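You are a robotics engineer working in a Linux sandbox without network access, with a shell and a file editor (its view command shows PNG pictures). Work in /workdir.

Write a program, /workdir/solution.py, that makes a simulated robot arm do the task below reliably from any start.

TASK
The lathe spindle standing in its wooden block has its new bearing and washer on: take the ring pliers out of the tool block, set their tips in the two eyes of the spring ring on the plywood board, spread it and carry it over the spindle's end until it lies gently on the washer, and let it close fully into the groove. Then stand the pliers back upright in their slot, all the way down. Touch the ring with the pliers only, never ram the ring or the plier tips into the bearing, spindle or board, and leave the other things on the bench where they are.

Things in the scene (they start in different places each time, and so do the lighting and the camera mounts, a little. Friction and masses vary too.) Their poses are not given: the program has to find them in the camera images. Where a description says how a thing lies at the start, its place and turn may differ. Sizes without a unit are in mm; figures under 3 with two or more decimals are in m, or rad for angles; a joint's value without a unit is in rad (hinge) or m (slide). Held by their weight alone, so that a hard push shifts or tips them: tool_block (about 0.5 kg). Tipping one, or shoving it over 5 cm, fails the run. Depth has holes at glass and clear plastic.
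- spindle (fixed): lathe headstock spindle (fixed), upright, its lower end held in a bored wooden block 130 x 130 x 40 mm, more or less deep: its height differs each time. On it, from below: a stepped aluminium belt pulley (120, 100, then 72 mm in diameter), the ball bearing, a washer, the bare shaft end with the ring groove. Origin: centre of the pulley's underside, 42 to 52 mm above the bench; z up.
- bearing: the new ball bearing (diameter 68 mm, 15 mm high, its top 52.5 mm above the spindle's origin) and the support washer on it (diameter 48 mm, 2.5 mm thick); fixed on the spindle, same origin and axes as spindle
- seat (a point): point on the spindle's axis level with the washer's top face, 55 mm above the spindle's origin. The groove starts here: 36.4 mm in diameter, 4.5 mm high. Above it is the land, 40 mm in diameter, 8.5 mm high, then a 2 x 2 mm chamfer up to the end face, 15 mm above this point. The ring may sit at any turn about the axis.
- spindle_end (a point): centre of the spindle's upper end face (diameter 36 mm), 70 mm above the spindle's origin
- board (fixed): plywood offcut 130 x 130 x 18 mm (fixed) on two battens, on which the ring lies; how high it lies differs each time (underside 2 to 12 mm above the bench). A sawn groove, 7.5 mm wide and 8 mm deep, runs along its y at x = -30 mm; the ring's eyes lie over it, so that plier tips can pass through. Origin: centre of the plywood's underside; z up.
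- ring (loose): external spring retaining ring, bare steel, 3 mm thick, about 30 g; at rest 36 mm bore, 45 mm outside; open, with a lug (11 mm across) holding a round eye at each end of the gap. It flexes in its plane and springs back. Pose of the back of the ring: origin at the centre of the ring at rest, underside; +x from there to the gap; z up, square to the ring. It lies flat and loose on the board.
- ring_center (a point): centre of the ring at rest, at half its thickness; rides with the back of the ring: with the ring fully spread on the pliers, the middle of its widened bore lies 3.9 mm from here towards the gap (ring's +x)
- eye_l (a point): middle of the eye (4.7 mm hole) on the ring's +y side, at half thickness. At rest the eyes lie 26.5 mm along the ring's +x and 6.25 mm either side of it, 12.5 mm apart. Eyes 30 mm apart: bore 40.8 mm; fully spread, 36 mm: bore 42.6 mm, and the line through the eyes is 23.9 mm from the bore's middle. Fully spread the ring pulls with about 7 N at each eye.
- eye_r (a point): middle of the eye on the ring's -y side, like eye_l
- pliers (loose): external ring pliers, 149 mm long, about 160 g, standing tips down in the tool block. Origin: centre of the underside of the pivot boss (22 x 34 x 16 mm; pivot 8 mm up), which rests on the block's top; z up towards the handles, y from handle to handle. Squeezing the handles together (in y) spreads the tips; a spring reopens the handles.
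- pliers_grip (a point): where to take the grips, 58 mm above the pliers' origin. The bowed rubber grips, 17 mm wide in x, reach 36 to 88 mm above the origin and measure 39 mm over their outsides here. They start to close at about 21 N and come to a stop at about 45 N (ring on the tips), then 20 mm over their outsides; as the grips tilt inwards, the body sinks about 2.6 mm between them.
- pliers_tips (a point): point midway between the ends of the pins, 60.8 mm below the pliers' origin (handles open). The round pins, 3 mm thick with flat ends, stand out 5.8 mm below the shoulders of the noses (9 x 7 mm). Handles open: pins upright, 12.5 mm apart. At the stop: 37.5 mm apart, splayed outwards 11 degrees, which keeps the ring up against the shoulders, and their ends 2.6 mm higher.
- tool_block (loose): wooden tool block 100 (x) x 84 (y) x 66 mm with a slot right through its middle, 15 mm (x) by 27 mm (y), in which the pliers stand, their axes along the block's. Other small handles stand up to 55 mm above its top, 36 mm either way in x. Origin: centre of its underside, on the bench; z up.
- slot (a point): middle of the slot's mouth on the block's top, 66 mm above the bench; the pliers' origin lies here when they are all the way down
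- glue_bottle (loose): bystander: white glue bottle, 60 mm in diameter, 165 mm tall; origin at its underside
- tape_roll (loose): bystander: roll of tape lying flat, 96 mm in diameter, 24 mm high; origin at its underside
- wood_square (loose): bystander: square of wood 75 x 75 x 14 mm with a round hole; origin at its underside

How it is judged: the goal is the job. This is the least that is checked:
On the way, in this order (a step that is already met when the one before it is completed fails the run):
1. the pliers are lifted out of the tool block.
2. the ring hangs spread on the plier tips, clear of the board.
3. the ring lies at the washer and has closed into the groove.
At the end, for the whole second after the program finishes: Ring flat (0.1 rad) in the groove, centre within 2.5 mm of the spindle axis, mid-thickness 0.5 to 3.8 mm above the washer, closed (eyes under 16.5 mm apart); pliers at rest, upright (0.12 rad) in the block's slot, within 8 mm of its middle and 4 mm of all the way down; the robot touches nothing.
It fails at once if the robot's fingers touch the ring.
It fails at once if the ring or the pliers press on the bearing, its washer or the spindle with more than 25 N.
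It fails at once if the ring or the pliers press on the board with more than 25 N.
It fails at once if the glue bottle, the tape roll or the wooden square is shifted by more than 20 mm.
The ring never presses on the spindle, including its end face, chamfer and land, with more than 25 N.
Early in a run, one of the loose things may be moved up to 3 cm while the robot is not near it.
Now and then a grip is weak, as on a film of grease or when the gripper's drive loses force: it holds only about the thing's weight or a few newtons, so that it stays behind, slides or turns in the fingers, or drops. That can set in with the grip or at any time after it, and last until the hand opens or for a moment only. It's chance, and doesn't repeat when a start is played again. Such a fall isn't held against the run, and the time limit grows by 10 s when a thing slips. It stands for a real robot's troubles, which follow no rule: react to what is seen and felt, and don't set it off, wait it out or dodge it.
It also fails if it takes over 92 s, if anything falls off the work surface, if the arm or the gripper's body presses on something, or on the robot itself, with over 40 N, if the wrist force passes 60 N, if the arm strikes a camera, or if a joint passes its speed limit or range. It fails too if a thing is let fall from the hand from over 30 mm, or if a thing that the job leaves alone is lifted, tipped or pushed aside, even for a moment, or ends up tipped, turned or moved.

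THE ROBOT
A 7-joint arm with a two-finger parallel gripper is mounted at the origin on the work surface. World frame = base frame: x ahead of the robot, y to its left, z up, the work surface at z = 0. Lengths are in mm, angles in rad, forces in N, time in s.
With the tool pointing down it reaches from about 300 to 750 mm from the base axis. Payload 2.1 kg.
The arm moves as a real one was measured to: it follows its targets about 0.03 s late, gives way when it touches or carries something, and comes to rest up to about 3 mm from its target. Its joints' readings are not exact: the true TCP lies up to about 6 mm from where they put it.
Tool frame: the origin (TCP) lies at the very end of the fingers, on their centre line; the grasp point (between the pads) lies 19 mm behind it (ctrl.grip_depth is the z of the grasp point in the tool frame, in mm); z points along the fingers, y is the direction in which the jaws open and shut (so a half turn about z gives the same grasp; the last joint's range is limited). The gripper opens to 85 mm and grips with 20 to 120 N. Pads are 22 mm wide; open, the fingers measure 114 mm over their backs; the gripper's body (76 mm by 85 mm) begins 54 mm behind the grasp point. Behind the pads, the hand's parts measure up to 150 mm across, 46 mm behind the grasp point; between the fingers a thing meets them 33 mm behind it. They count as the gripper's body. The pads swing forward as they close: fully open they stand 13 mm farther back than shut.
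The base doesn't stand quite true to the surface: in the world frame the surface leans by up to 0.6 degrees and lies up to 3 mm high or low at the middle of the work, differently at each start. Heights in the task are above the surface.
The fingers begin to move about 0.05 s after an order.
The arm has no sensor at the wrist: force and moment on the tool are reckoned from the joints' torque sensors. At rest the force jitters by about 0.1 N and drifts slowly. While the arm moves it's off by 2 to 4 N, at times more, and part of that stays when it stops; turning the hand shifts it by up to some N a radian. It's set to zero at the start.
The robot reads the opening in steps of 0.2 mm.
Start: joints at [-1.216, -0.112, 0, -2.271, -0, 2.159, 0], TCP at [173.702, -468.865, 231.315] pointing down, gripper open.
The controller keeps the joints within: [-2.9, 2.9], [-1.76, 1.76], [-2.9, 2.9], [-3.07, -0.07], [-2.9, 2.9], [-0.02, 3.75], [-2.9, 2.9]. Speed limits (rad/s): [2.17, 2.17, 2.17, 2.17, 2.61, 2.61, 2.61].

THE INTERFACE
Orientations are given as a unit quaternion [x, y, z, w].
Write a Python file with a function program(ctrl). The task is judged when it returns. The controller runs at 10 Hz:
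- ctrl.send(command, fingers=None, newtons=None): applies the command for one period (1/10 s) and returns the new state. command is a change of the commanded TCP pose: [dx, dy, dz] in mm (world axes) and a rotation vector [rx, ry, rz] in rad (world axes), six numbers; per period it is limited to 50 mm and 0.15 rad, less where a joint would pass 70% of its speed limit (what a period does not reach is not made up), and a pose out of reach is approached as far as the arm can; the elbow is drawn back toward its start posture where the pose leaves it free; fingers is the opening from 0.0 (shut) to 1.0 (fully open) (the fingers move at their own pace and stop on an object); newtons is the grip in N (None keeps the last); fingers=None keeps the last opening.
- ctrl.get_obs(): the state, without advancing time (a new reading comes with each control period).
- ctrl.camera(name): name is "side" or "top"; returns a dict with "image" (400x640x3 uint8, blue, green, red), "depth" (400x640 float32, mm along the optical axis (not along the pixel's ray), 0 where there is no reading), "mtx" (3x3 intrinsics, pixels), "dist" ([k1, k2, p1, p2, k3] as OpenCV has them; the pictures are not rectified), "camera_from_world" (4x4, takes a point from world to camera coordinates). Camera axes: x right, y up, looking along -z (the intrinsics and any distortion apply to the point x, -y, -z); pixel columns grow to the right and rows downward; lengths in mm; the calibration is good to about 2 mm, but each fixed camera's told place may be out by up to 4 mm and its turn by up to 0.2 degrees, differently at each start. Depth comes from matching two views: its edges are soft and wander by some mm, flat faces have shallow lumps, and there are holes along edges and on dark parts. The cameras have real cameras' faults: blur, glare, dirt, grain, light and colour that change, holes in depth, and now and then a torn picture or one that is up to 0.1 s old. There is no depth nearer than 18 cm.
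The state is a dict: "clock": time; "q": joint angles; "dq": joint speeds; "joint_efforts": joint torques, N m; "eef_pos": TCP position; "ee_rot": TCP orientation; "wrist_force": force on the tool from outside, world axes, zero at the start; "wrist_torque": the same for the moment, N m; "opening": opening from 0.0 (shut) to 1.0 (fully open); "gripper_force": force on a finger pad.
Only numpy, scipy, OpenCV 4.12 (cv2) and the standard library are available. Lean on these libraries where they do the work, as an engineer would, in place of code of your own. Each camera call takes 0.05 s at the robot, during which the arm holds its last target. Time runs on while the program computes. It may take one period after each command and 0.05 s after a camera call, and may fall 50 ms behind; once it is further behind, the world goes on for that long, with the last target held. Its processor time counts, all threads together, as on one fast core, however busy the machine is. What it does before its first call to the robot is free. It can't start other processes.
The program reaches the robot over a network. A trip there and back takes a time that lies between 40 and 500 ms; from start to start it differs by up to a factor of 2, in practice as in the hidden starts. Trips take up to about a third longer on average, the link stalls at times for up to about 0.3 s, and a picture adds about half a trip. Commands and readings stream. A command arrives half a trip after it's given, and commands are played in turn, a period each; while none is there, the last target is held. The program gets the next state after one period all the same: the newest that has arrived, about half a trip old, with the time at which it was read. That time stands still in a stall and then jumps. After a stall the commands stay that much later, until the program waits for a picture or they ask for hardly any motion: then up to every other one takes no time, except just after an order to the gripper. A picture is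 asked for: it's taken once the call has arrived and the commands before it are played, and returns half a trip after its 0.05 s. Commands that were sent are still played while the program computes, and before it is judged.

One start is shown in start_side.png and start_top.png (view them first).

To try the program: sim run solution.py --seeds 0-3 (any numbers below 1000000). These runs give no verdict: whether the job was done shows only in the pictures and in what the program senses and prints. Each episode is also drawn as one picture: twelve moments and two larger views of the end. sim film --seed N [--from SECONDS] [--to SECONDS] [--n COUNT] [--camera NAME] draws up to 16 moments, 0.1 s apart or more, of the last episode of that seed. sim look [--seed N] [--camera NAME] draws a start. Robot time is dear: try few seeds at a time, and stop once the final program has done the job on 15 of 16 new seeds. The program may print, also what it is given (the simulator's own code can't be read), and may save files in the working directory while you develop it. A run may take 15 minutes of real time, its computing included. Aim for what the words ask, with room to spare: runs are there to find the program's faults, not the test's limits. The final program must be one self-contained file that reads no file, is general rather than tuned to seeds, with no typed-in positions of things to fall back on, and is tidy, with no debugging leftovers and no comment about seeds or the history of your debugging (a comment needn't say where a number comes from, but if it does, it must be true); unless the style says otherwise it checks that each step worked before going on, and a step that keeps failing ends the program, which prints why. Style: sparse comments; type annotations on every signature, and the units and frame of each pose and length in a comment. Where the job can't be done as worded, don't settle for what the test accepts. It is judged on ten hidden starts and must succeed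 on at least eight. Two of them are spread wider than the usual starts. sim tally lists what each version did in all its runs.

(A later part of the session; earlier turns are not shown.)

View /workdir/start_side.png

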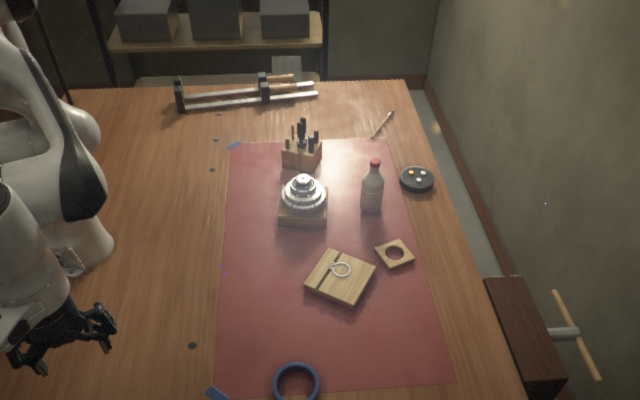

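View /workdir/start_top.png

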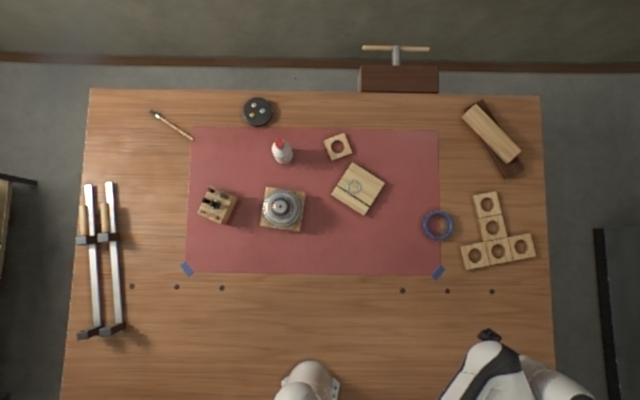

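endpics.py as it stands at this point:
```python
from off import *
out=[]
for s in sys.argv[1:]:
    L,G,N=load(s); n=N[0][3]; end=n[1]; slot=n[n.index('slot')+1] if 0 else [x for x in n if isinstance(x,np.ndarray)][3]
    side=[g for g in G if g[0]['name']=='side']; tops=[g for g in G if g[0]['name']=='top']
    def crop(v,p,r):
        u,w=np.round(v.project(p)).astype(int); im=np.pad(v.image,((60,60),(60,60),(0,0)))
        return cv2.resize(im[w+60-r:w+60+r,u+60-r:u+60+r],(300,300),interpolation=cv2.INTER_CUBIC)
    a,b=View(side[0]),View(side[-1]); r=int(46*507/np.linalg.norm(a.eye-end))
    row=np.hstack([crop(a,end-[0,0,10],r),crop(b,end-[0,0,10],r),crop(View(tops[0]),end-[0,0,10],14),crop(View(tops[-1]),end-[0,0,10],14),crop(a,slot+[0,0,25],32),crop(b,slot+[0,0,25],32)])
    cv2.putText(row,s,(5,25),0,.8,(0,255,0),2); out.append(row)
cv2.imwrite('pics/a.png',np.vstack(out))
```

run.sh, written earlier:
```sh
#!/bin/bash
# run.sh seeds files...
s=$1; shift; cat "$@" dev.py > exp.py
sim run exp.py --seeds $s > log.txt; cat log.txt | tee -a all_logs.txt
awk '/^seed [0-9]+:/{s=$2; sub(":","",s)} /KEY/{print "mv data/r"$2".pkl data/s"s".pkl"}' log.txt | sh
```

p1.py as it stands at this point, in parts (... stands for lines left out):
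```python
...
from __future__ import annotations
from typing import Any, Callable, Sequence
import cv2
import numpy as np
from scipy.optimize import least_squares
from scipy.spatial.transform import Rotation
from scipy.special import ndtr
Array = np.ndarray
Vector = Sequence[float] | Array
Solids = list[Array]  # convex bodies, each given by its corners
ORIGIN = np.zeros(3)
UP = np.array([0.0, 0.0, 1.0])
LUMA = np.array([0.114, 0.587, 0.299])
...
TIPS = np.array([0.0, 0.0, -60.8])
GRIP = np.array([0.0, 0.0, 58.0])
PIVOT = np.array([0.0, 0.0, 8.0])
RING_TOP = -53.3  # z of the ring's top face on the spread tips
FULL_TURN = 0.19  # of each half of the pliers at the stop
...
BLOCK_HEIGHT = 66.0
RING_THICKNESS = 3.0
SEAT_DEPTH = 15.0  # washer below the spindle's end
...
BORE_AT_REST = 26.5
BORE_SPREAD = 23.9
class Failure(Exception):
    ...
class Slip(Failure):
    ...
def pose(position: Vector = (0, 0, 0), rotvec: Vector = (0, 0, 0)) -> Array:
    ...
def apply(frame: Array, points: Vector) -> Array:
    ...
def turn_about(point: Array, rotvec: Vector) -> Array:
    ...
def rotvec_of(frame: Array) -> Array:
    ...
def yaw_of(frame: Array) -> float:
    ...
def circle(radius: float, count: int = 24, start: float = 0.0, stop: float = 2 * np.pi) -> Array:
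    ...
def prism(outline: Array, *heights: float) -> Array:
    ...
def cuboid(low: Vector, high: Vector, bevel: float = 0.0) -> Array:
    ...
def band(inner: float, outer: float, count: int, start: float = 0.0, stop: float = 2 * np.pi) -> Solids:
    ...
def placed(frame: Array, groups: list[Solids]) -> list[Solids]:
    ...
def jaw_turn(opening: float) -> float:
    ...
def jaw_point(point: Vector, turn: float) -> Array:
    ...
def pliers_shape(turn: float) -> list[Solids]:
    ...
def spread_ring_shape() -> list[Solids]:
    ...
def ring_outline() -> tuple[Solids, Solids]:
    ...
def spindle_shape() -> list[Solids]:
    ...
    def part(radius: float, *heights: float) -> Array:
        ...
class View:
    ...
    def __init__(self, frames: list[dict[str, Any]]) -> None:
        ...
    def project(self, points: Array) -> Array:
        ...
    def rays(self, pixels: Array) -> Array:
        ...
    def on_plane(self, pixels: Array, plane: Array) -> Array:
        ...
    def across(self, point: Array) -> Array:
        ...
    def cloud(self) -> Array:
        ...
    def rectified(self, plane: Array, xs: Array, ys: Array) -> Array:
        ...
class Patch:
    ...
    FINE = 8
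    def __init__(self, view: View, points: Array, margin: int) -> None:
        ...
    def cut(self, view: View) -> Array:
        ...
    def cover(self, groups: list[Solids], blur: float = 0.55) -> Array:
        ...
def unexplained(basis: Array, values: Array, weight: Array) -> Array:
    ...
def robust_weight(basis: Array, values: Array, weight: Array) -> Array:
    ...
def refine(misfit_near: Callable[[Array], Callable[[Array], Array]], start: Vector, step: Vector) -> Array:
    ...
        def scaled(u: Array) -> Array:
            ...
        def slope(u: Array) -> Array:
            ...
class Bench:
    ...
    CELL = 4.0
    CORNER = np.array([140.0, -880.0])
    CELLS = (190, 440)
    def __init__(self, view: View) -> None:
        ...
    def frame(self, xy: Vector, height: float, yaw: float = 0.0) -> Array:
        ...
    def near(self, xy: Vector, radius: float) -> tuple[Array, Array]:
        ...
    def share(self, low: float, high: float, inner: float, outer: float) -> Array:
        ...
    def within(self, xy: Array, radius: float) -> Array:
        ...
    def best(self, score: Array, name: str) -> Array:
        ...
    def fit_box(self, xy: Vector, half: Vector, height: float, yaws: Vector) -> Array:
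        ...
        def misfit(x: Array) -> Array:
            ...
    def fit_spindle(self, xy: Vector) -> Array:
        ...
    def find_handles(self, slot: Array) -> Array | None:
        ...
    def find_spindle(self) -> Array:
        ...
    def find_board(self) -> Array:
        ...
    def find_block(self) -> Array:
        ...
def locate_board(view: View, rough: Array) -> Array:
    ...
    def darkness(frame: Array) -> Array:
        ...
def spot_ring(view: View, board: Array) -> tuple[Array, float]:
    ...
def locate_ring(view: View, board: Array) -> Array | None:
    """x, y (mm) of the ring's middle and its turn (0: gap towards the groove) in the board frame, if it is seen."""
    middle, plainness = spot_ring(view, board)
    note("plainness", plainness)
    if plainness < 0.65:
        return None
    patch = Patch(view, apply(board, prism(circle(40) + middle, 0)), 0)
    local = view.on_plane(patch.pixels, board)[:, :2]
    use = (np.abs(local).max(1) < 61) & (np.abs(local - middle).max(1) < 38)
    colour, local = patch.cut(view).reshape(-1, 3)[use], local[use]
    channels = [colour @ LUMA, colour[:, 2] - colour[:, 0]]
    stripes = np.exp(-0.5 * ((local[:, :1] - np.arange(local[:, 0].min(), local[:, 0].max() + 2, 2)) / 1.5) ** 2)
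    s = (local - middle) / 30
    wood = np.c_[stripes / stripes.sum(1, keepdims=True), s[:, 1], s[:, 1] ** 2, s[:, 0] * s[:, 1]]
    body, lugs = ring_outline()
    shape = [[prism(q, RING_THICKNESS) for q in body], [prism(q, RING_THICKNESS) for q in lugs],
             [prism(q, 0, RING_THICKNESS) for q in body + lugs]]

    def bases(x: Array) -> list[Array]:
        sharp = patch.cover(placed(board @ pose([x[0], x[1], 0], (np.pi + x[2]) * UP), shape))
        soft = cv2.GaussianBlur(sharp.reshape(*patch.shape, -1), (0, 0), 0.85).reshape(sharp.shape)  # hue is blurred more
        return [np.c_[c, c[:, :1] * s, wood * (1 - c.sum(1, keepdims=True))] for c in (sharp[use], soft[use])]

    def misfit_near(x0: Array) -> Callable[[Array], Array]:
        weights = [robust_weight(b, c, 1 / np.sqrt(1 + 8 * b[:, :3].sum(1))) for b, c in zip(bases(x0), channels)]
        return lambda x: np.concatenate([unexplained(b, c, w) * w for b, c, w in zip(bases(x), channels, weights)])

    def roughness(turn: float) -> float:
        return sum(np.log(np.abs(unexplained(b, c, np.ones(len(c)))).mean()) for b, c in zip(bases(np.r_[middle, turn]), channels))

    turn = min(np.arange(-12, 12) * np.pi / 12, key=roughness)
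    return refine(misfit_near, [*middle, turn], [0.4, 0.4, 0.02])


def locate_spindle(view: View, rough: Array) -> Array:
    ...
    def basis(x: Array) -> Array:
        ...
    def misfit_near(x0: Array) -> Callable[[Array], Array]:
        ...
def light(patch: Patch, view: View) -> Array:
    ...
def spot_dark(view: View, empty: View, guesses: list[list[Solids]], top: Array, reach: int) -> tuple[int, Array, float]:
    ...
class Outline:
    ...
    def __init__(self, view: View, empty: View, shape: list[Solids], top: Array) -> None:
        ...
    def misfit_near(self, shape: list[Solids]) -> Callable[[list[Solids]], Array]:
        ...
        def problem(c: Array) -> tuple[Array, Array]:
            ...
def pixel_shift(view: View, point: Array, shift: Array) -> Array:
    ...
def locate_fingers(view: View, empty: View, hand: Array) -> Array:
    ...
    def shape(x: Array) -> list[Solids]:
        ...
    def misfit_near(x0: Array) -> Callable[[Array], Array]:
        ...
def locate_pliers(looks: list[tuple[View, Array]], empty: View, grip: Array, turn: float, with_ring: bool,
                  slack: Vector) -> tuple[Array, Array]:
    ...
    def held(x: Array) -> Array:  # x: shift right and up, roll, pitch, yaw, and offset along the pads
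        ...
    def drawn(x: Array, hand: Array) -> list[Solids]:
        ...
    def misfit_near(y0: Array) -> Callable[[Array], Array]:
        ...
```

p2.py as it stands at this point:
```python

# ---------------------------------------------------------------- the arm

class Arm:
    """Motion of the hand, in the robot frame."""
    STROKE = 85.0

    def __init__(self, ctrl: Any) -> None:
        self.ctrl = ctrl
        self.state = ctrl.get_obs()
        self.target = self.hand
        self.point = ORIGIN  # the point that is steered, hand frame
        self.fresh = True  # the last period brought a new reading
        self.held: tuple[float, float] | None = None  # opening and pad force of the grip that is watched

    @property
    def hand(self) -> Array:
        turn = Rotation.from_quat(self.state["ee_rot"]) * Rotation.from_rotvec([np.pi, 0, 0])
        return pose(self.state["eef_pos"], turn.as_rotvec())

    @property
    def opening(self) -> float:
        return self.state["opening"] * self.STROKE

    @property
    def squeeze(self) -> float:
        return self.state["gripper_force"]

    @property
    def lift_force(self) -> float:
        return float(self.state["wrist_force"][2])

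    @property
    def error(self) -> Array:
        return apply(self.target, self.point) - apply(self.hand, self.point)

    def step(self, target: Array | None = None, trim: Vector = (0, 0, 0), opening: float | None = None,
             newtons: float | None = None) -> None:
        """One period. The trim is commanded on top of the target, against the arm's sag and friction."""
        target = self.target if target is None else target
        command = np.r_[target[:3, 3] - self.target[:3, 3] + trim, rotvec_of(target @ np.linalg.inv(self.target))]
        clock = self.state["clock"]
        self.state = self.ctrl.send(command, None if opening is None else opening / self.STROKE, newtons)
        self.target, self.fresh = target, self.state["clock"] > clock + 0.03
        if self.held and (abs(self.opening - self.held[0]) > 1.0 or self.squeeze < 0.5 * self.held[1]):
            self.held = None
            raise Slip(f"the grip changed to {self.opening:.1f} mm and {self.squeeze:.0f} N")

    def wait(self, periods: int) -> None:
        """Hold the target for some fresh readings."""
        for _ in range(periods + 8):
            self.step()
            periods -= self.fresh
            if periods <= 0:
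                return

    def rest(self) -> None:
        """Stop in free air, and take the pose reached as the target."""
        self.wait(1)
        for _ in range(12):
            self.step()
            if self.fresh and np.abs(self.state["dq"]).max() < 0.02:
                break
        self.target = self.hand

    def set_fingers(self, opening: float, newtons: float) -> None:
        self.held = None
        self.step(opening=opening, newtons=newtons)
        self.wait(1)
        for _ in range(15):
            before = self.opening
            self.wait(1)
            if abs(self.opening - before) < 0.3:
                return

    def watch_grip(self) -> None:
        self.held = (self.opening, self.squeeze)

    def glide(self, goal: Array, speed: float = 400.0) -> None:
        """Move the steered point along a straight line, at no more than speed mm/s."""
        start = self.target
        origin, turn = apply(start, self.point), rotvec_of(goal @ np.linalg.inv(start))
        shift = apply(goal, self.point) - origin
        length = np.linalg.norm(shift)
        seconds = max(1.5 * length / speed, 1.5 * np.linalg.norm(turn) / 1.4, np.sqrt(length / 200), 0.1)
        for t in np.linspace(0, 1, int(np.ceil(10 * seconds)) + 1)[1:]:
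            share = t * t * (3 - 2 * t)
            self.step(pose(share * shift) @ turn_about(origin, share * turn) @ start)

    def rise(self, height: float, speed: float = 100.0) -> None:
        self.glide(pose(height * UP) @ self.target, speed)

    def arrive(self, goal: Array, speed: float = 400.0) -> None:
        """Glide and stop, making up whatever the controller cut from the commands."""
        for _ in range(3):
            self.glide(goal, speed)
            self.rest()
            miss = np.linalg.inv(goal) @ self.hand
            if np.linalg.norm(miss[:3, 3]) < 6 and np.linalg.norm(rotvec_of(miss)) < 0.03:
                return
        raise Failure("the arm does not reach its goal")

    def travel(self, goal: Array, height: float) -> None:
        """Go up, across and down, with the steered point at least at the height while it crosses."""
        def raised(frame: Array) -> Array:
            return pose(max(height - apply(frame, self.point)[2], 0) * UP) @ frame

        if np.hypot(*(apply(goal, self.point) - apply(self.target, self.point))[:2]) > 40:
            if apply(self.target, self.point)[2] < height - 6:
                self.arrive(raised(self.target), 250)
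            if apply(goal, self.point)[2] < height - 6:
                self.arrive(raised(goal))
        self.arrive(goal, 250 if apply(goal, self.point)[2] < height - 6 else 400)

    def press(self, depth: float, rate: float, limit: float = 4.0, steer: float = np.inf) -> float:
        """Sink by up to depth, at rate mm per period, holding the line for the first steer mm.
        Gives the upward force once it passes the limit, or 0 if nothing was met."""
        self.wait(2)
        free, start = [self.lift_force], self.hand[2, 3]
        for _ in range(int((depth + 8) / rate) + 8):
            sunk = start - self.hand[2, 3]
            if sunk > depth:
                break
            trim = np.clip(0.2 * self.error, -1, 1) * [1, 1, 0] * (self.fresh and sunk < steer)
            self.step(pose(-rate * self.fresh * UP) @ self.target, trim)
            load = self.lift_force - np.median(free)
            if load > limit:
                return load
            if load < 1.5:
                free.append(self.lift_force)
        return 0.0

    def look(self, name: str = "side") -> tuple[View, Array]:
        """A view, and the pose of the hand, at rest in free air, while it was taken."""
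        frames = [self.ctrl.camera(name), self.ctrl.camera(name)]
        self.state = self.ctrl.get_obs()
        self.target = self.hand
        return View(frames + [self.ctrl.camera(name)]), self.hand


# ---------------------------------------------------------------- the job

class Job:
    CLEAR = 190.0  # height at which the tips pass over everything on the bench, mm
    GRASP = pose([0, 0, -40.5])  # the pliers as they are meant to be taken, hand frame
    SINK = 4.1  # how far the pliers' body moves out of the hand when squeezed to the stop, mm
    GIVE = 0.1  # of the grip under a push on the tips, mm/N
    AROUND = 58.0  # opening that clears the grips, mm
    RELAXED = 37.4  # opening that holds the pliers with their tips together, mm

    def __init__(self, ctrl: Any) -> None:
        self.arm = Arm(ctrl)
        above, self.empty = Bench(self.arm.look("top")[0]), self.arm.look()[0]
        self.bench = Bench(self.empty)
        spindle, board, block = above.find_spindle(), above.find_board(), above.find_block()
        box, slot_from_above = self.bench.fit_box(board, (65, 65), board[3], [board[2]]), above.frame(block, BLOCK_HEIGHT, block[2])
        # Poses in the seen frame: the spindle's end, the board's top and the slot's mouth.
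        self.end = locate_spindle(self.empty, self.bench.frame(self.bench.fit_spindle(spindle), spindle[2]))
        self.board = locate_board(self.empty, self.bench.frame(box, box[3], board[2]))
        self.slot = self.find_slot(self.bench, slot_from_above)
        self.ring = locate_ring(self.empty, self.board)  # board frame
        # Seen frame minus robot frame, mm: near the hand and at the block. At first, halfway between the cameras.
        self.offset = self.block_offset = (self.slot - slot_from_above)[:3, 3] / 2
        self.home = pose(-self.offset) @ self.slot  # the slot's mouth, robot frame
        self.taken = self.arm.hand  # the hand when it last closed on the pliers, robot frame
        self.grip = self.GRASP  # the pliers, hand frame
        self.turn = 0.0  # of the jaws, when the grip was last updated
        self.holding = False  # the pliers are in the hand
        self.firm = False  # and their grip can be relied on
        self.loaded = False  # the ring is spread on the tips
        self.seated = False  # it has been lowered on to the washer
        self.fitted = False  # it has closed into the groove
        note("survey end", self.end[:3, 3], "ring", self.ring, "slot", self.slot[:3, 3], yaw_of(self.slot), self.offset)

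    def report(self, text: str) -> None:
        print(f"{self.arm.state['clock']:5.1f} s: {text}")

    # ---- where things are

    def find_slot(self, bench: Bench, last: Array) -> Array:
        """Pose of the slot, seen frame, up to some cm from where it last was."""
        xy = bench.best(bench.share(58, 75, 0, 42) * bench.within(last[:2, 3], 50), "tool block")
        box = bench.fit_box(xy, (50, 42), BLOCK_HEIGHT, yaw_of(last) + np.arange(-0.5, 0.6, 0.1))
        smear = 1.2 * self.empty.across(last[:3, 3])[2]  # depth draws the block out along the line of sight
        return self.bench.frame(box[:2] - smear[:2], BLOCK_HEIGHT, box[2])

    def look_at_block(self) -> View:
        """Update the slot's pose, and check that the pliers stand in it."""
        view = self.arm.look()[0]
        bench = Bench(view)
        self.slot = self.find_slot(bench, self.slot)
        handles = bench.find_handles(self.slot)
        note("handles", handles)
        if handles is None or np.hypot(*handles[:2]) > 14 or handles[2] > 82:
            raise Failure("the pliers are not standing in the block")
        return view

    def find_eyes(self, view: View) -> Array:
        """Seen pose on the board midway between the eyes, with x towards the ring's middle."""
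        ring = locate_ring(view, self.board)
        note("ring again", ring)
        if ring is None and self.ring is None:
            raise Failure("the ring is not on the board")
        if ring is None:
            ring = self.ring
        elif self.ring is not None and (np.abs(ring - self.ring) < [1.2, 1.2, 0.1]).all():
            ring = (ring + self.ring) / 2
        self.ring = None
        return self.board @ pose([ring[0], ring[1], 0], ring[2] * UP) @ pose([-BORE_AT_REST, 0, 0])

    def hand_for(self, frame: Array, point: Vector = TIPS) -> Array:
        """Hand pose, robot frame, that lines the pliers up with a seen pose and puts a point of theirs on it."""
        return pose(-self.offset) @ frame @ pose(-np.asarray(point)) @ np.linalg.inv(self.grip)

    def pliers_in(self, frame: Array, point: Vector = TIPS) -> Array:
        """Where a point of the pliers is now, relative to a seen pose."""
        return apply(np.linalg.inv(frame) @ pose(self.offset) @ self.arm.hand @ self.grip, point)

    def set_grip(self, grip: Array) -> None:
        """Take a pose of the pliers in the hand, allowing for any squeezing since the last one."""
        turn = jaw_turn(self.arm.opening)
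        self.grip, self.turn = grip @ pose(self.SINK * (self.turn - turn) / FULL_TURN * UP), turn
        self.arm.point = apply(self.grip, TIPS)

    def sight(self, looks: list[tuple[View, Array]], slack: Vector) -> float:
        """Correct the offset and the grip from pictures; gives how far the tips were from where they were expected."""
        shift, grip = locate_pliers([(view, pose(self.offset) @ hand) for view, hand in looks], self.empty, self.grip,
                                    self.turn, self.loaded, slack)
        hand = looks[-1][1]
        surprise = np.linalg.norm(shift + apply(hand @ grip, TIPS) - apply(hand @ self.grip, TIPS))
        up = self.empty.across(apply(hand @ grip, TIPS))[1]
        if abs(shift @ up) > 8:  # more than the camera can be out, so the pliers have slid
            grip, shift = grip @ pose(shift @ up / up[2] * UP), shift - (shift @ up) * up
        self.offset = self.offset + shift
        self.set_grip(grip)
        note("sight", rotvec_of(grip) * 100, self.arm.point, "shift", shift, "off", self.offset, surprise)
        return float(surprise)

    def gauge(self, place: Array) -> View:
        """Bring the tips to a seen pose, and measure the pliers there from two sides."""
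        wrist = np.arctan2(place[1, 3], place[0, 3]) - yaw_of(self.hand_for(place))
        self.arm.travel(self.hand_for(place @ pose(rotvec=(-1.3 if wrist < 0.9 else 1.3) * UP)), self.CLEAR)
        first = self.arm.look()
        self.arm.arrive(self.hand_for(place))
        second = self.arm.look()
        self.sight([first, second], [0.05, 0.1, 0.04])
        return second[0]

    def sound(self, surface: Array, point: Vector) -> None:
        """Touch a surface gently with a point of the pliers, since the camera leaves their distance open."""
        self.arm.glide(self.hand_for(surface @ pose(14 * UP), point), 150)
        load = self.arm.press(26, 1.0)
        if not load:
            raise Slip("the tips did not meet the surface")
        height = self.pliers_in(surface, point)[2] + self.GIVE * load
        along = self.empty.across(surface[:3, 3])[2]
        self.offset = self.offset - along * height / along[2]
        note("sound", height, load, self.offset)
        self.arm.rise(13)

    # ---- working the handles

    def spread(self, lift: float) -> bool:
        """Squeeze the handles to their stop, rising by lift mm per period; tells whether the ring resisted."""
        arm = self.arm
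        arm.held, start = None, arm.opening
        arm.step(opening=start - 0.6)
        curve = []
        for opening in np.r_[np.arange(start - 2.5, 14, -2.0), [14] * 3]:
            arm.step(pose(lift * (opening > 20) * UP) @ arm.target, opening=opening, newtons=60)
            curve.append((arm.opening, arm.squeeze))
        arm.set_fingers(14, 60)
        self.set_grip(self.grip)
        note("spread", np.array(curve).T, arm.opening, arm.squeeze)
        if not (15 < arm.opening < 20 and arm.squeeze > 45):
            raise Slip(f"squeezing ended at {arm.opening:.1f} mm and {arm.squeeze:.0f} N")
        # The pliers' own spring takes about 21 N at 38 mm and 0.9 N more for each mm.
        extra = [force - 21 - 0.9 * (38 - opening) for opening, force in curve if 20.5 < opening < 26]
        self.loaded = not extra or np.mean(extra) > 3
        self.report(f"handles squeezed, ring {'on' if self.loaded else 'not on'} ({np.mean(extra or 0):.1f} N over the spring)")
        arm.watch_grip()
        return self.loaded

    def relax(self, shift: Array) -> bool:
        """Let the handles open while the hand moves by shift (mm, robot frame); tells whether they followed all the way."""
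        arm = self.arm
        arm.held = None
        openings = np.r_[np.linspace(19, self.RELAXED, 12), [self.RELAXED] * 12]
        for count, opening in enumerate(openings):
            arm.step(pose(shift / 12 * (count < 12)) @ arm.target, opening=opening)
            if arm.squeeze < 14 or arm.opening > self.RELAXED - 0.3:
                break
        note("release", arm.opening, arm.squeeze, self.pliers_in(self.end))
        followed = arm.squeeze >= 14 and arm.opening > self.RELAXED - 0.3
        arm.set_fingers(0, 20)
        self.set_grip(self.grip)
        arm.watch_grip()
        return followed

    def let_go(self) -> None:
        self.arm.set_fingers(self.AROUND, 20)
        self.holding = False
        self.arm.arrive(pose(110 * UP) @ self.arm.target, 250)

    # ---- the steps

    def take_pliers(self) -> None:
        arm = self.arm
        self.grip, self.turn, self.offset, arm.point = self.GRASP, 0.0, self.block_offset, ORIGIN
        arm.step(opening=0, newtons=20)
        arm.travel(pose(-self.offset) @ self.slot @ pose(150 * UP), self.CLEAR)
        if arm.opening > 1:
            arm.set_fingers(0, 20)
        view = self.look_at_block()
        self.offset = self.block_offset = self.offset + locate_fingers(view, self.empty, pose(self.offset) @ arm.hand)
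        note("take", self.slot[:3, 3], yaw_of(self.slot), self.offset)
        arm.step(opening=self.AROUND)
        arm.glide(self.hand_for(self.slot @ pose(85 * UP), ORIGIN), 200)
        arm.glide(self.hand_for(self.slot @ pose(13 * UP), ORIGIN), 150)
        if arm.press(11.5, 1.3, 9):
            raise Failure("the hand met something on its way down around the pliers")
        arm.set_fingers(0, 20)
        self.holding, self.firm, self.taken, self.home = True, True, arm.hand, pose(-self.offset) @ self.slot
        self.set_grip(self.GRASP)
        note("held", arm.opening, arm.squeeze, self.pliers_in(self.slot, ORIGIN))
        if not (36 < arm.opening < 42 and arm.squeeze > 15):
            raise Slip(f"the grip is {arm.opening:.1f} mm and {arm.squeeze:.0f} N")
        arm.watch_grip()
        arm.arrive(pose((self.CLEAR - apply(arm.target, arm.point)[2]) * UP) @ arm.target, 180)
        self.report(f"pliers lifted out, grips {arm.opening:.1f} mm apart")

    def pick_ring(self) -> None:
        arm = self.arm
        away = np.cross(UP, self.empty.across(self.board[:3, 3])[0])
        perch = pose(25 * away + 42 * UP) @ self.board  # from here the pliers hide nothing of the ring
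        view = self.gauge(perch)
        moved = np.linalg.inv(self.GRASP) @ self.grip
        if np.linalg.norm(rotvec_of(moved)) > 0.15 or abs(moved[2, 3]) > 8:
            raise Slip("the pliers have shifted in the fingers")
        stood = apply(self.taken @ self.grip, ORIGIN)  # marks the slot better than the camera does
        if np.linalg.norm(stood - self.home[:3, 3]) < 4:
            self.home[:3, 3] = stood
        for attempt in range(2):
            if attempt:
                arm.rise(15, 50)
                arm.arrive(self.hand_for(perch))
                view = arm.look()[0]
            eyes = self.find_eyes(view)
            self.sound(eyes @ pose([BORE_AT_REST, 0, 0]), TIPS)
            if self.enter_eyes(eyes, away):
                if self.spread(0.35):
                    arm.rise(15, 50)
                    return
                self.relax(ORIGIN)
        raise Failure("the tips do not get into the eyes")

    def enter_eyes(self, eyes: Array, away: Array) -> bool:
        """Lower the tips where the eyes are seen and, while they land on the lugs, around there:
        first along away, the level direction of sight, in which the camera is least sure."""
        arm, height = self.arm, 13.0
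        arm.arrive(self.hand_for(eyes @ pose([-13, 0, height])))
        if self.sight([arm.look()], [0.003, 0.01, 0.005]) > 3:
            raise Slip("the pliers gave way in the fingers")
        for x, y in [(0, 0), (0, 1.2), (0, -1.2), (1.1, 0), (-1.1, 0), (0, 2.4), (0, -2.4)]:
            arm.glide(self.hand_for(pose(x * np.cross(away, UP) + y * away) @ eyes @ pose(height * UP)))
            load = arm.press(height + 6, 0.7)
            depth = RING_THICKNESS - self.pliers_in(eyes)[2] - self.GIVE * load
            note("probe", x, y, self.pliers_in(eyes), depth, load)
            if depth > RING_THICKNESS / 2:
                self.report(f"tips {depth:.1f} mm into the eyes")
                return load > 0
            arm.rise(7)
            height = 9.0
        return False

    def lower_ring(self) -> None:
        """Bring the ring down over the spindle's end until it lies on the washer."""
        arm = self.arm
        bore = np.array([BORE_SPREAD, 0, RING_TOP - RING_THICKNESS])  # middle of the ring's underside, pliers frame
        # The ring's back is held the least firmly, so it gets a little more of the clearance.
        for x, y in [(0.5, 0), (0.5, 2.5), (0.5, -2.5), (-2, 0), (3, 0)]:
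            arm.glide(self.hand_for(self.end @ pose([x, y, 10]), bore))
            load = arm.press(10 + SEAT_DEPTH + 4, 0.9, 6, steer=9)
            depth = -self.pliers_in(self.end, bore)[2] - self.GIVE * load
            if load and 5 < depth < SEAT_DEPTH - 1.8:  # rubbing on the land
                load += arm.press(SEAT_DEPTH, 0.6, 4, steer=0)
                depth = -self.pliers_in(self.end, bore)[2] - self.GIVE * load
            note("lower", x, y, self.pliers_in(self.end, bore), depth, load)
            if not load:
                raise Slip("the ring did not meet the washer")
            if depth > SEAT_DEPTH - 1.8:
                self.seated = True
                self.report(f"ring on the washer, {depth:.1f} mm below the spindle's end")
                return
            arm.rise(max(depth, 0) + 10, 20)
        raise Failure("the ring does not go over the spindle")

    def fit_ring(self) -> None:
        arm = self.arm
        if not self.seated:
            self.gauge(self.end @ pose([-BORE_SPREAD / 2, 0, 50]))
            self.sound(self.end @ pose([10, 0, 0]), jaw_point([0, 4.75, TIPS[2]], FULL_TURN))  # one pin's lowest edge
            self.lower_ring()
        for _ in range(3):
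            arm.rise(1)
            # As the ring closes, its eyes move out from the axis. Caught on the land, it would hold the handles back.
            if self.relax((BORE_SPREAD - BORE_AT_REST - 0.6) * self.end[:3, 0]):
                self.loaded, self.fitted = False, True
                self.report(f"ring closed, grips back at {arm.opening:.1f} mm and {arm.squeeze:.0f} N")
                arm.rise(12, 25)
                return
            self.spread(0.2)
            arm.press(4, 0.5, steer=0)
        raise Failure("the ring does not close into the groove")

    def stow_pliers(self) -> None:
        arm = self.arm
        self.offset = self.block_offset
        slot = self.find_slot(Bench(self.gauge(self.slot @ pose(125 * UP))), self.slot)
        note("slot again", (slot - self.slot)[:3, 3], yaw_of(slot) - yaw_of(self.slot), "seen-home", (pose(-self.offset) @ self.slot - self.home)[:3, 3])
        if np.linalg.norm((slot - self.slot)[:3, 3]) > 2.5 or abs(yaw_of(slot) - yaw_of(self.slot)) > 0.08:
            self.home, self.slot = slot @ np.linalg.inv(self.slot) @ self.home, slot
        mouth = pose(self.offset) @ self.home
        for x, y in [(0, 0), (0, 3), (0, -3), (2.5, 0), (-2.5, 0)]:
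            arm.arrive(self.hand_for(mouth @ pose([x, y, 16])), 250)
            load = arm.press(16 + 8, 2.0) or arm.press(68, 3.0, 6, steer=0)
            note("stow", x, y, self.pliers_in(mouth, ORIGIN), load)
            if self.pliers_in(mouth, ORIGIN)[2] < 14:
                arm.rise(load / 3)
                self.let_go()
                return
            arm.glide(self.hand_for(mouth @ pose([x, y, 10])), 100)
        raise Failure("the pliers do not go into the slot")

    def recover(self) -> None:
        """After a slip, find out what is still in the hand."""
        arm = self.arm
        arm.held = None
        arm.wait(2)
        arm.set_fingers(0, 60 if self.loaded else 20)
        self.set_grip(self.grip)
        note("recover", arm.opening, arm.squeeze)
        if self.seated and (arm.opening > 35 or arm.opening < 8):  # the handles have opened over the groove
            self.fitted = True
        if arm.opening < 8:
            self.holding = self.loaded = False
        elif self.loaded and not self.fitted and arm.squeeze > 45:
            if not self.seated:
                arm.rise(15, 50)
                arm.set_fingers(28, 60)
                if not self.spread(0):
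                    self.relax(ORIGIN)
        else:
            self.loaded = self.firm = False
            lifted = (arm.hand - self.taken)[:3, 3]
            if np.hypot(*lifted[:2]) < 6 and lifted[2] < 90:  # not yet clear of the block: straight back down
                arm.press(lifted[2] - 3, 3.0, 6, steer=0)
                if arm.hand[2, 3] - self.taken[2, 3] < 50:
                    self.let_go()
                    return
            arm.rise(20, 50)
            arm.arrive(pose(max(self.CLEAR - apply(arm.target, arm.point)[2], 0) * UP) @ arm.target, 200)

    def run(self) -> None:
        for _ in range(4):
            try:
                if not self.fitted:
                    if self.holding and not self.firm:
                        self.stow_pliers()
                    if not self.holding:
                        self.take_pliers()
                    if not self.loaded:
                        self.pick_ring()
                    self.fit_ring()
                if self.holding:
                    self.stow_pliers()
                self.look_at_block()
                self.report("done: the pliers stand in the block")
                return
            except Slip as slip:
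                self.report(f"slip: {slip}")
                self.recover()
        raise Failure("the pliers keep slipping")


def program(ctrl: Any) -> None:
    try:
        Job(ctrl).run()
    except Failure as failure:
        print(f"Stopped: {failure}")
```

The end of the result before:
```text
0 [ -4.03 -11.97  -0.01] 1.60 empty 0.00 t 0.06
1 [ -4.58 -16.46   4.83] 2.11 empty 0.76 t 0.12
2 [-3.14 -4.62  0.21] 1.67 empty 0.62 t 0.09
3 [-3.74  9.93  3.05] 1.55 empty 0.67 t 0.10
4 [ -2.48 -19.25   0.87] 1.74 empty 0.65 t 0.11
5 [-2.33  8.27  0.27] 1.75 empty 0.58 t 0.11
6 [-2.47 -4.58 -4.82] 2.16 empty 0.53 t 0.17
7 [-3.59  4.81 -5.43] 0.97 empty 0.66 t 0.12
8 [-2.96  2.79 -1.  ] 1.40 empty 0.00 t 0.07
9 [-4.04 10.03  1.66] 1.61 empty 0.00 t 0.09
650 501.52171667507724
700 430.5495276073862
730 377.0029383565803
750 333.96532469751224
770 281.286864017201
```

```bash
cd /workdir; python3 - <<'E'
s=open('p1.py').read()
s=s.replace("plainness < 0.65","plainness < 0.8")
open('p1.py','w').write(s)
s=open('p2.py').read()
s=s.replace('''        above, self.empty = Bench(self.arm.look("top")[0]), self.arm.look()[0]
        self.bench = Bench(self.empty)
''','''        top, self.empty = self.arm.look("top")[0], self.arm.look()[0]
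        above, self.bench = Bench(top), Bench(self.empty)
''').replace('''self.board)  # board frame
''','''self.board)  # board frame
        if self.ring is None:
            self.ring = locate_ring(top, locate_board(top, above.frame(board, board[3], board[2])))
''')
open('p2.py','w').write(s)
E
cat > f1.py <<'E'

# ring dragged off the groove and turned before the real pick; block believed 25 mm away
_init=Job.__init__
def init(s,c):
    _init(s,c); s.slot=pose([18,-18,0])@s.slot
Job.__init__=init
_enter=Job.enter_eyes
def enter(s,eyes,away):
    ok=_enter(s,eyes,away)
    if getattr(s,'dragged',0): return ok
    s.dragged=1; a=s.arm
    a.arrive(s.hand_for(eyes@pose([0,0,1.3])),20); a.glide(s.hand_for(eyes@pose([0,0,1.0]))); a.glide(s.hand_for(eyes@pose([17,10,1.0],.3*UP)),25); a.wait(2); note('dragged')
    return False
Job.enter_eyes=enter
E
cat > f2.py <<'E'

# eyes believed 1.9 mm off, spindle believed 4 mm off sideways
_eyes=Job.find_eyes
Job.find_eyes=lambda s,v: pose([0,1.9,0])@_eyes(s,v)
_low=Job.lower_ring
def low(s):
    s.end=s.end@pose([0,-4.2,0]); _low(s)
Job.lower_ring=low
E
cat > f3.py <<'E'

# the fingers barely touch during the first lift; the spindle is believed 3.5 mm too near
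_watch=Arm.watch_grip
def watch(a):
    _watch(a)
    if not getattr(a,'done',0):
        a.done=1; h=a.held; a.held=None; a.set_fingers(41,20); a.rise(48,100); a.step(opening=0,newtons=20); a.held=h
Arm.watch_grip=watch
_low=Job.lower_ring
def low(s):
    s.end=s.end@pose([-3.5,0,0]); _low(s)
Job.lower_ring=low
E
./run.sh 10 p1.py p2.py f1.py | grep -v "^ *\[";./run.sh 11 p1.py p2.py f2.py | grep -v "^ *\[";./run.sh 12 p1.py p2.py f3.py | grep -v "^ *\["; python3 endpics.py 10 11 12
```

View /workdir/pics/a.png

```text
seed 10: ran (76.33 s, 2.12 s of it while the program computed)
  peaks (forces smoothed over 0.04 s; joint_speed as a share of its limit): {'wrist_N': 8.43, 'joint_speed': 0.7}
  printed:
    0.6 plainness 1.781
    0.6 survey end [523.11 295.5  128.69] ring [ -3.6  -19.49  -0.03] slot [ 552.69 -343.05   68.42] -0.156 [-2.72  2.54  3.34]
    4.3 handles [ 1.83 -3.75 75.26]
    4.3 spot fingers [ 0. -3.] 0.608
    4.3 take [ 552.47 -343.25   68.42] -0.161 [-3.07  6.78  6.23]
    8.0 held 38.054 21.432 [ 0.43 -0.25 -4.06]
      9.9 s: pliers lifted out, grips 38.1 mm apart
    15.9 spot 3 [ 0. -2.] 0.955
    15.9 sight [-1.69 -0.05 -1.06] [   0.98   -2.01 -101.28] shift [-2.08  3.58  3.02] off [-5.15 10.36  9.25] 3.774
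    15.9 plainness 1.751
    15.9 ring again [ -3.7  -19.36  -0.03]
    19.0 sound -0.982 5.392 [-5.19  9.59 10.23]
    20.3 spot 3 [0. 0.] 0.926
    20.3 sight [-1.68  0.46 -1.05] [   0.37   -2.   -101.28] shift [ 1.02 -0.16 -0.12] off [-4.16  9.43 10.12] 0.642
    23.8 probe 0 0 [ 0.49 -0.47 -3.12] 5.707 4.11
     23.8 s: tips 5.7 mm into the eyes
    26.1 dragged
    27.7 plainness 1.938
    27.7 ring again [12.96 -5.13  0.15]
    30.5 sound 0.006 5.073 [-4.16  9.43 10.11]
    31.7 spot 3 [0. 0.] 0.886
    31.7 sight [-1.6   0.91 -1.  ] [  -0.16   -1.89 -101.28] shift [ 0.1  -0.36 -0.28] off [-4.07  9.07  9.83] 0.764
    34.9 probe 0 0 [ 0.18 -0.4  -0.87] 3.439 4.312
     34.9 s: tips 3.4 mm into the eyes
    36.7 spread [[37.17 35.41 33.43 31.67 29.7  28.16 25.74 23.76 22.   20.02 18.04 17.82 17.82 17.82]
     36.7 s: handles squeezed, ring on (7.4 N over the spring)
    47.2 spot 3 [-1.  0.] 0.803
    47.2 sight [-2.31  1.23 -0.01] [  -0.81   -2.8  -105.36] shift [-2.81 -0.08 -0.02] off [-6.87  8.99  9.81] 3.536
    50.3 sound -3.371 4.927 [-6.84  4.39 13.18]
    54.8 lower 0.5 0 [  1.45  -0.31 -15.39] 14.745 6.402
     54.8 s: ring on the washer, 14.7 mm below the spindle's end
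    56.2 release 37.394 22.202 [-24.41   0.33 -21.71]
     56.5 s: ring closed, grips back at 37.4 mm and 22 N
    64.2 spot 3 [ 1. -3.] 0.849
    64.2 sight [-1.05  0.32  1.97] [   0.52   -1.22 -101.38] shift [0.32 3.35 2.3 ] off [-2.75 10.13  8.53] 5.475
    64.2 slot again [ 0.21  0.   -0.  ] -0.003 seen-home [-0.32 -3.35 -2.3 ]
    69.4 stow 0 0 [ 2.04 -0.99 -4.25] 9.411
    71.3 handles [ 2.53 -8.44 75.31]
     71.3 s: done: the pliers stand in the block
    71.3 END
    KEY 51773
seed 10 drawn, picture: /workdir/pics/film_22_10.png
1 run
seed 11: ran (69.54 s, 1.82 s of it while the program computed)
  peaks (forces smoothed over 0.04 s; joint_speed as a share of its limit): {'wrist_N': 13.28, 'joint_speed': 0.71}
  printed:
    0.7 plainness 1.749
    0.7 survey end [ 560.35 -278.43  119.44] ring [-3.66 18.03 -0.01] slot [476.97  23.79  67.55] -0.003 [ 1.65 -1.58  1.95]
    5.1 handles [ 1.55 -1.15 74.82]
    5.1 spot fingers [-1. -2.] 0.802
    5.1 take [477.24  24.09  67.55] 0.018 [-0.63  1.41  5.62]
    8.3 held 38.054 21.088 [ 0.26  0.08 -1.19]
     10.1 s: pliers lifted out, grips 38.1 mm apart
    17.4 spot 3 [-1. -1.] 0.755
    17.4 sight [0.77 0.18 2.15] [   0.25    0.91 -101.3 ] shift [-3.31  0.11  0.19] off [-3.94  1.52  5.81] 2.761
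    17.4 plainness 1.134
    17.4 ring again [-3.34 18.26 -0.02]
    20.3 sound 0.195 5.465 [-3.94  1.78  5.62]
    21.7 spot 3 [0. 0.] 0.906
    21.7 sight [ 0.74 -0.06  2.27] [   0.53    0.88 -101.3 ] shift [-0.26 -0.33 -0.44] off [-4.2   1.45  5.18] 0.671
    24.5 probe 0 0 [0.04 0.26 1.73] 0.799 4.757
    26.2 probe 0 1.2 [-0.67  0.86  2.45] 0.004 5.501
    28.9 probe 0 -1.2 [ 0.73 -0.78 -3.24] 5.773 4.632
     28.9 s: tips 5.8 mm into the eyes
    30.7 spread [[37.39 36.07 34.09 32.11 30.14 28.16 26.18 24.42 22.44 20.46 18.48 17.38 17.38 17.38]
     30.7 s: handles squeezed, ring on (4.7 N over the spring)
    40.5 spot 3 [ 3. -1.] 0.88
    40.5 sight [ 1.2  -0.36 -0.17] [   1.83    1.47 -105.39] shift [5.01 0.7  0.68] off [0.81 2.15 5.86] 6.473
    43.3 sound 2.443 4.548 [0.94 3.89 3.42]
    47.7 lower 0.5 0 [  0.84   0.06 -14.75] 14.096 6.499
     47.7 s: ring on the washer, 14.1 mm below the spindle's end
    49.2 release 37.394 21.726 [-25.28  -0.22 -21.29]
     49.5 s: ring closed, grips back at 37.4 mm and 22 N
    56.4 spot 3 [-1.  0.] 0.684
    56.4 sight [0.69 0.73 0.69] [   0.51    0.82 -101.38] shift [-0.55  0.27  0.34] off [-1.18  1.68  5.96] 1.914
    56.4 slot again [-0.07  0.06 -0.  ] 0.003 seen-home [-0.07 -0.81  0.84]
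    61.5 stow 0 0 [ 1.69  0.25 -0.24] 10.457
    63.5 handles [ 1.68 -0.44 74.2 ]
     63.5 s: done: the pliers stand in the block
    63.5 END
    KEY 7566
seed 11 drawn, picture: /workdir/pics/film_23_11.png
1 run
seed 12: ran (73.82 s, 1.91 s of it while the program computed)
  peaks (forces smoothed over 0.04 s; joint_speed as a share of its limit): {'wrist_N': 10.86, 'joint_speed': 0.61}
  printed:
    0.6 plainness 1.966
    0.6 survey end [638.59 292.86 118.27] ring [ -3.62 -12.78   0.02] slot [ 441.65 -136.05   68.93] 0.06 [-0.81 -1.17  1.98]
    4.4 handles [-1.1  -3.16 75.34]
    4.4 spot fingers [-1. -2.] 0.824
    4.4 take [ 441.89 -136.01   68.93] 0.067 [-3.14  2.23  5.43]
    7.6 held 38.054 20.855 [ 0.31 -0.25 -1.08]
      8.9 s: slip: the grip changed to 27.1 mm and 17 N
    9.4 recover 23.536 20.497
    12.3 handles [ 0.25 -1.46 74.73]
    12.3 spot fingers [0. 0.] 0.81
    12.3 take [ 441.58 -136.2    68.93] 0.061 [-3.3   2.32  5.53]
    15.6 held 38.054 21.285 [ 0.23  0.02 -1.57]
     17.4 s: pliers lifted out, grips 38.1 mm apart
    25.1 spot 3 [-1. -1.] 0.814
    25.1 sight [-1.54 -0.73  4.66] [   1.77   -1.81 -101.28] shift [-2.62  1.87  1.7 ] off [-5.92  4.19  7.23] 2.728
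    25.1 plainness 1.451
    25.1 ring again [ -3.4  -12.91   0.01]
    27.9 sound 0.839 5.039 [-5.89  4.94  6.39]
    29.2 spot 3 [0. 0.] 0.768
    29.2 sight [-1.54 -1.03  4.59] [   2.12   -1.81 -101.28] shift [-0.14 -0.05 -0.05] off [-6.03  4.89  6.34] 0.292
    32.3 probe 0 0 [-0.05  0.09 -2.84] 5.373 4.626
     32.3 s: tips 5.4 mm into the eyes
    34.1 spread [[38.05 36.07 36.07 34.09 32.11 30.14 28.16 26.4  24.42 22.44 20.46 18.7  17.6  17.6 ]
     34.1 s: handles squeezed, ring on (5.3 N over the spring)
    43.2 spot 3 [-1.  0.] 0.867
    43.2 sight [-1.92  0.47 -0.36] [  -0.02   -2.36 -105.38] shift [-1.16 -0.55 -0.96] off [-7.19  4.34  5.39] 3.628
    46.3 sound -0.65 5.953 [-7.3   3.47  6.04]
    50.9 lower 0.5 0 [  2.35  -0.06 -15.07] 14.38 6.944
     50.9 s: ring on the washer, 14.4 mm below the spindle's end
    52.3 release 37.394 23.827 [-24.53   0.47 -21.75]
     52.6 s: ring closed, grips back at 37.4 mm and 23 N
    60.7 spot 3 [ 0. -2.] 0.867
    60.7 sight [-1.53  0.27 -0.13] [   1.23   -1.82 -101.38] shift [-0.17  1.5   1.41] off [-3.47  3.83  6.94] 2.69
    60.7 slot again [ 0.36 -0.38  0.  ] 0.012 seen-home [-1.42 -0.73  0.13]
    66.6 stow 0 0 [ 0.59  0.08 -0.23] 12.869
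    68.5 handles [ 1.2  -0.29 75.87]
     68.5 s: done: the pliers stand in the block
    68.5 END
    KEY 35096
seed 12 drawn, picture: /workdir/pics/film_24_12.png
1 run
Traceback (most recent call last):
  File "/workdir/endpics.py", line 4, in <module>
    L,G,N=load(s); n=N[0][3]; end=n[1]; slot=n[n.index('slot')+1] if 0 else [x for x in n if isinstance(x,np.ndarray)][3]
                                                                            ~~~~~~~~~~~~~~~~~~~~~~~~~~~~~~~~~~~~~~~~~~^^^
IndexError: list index out of range
```

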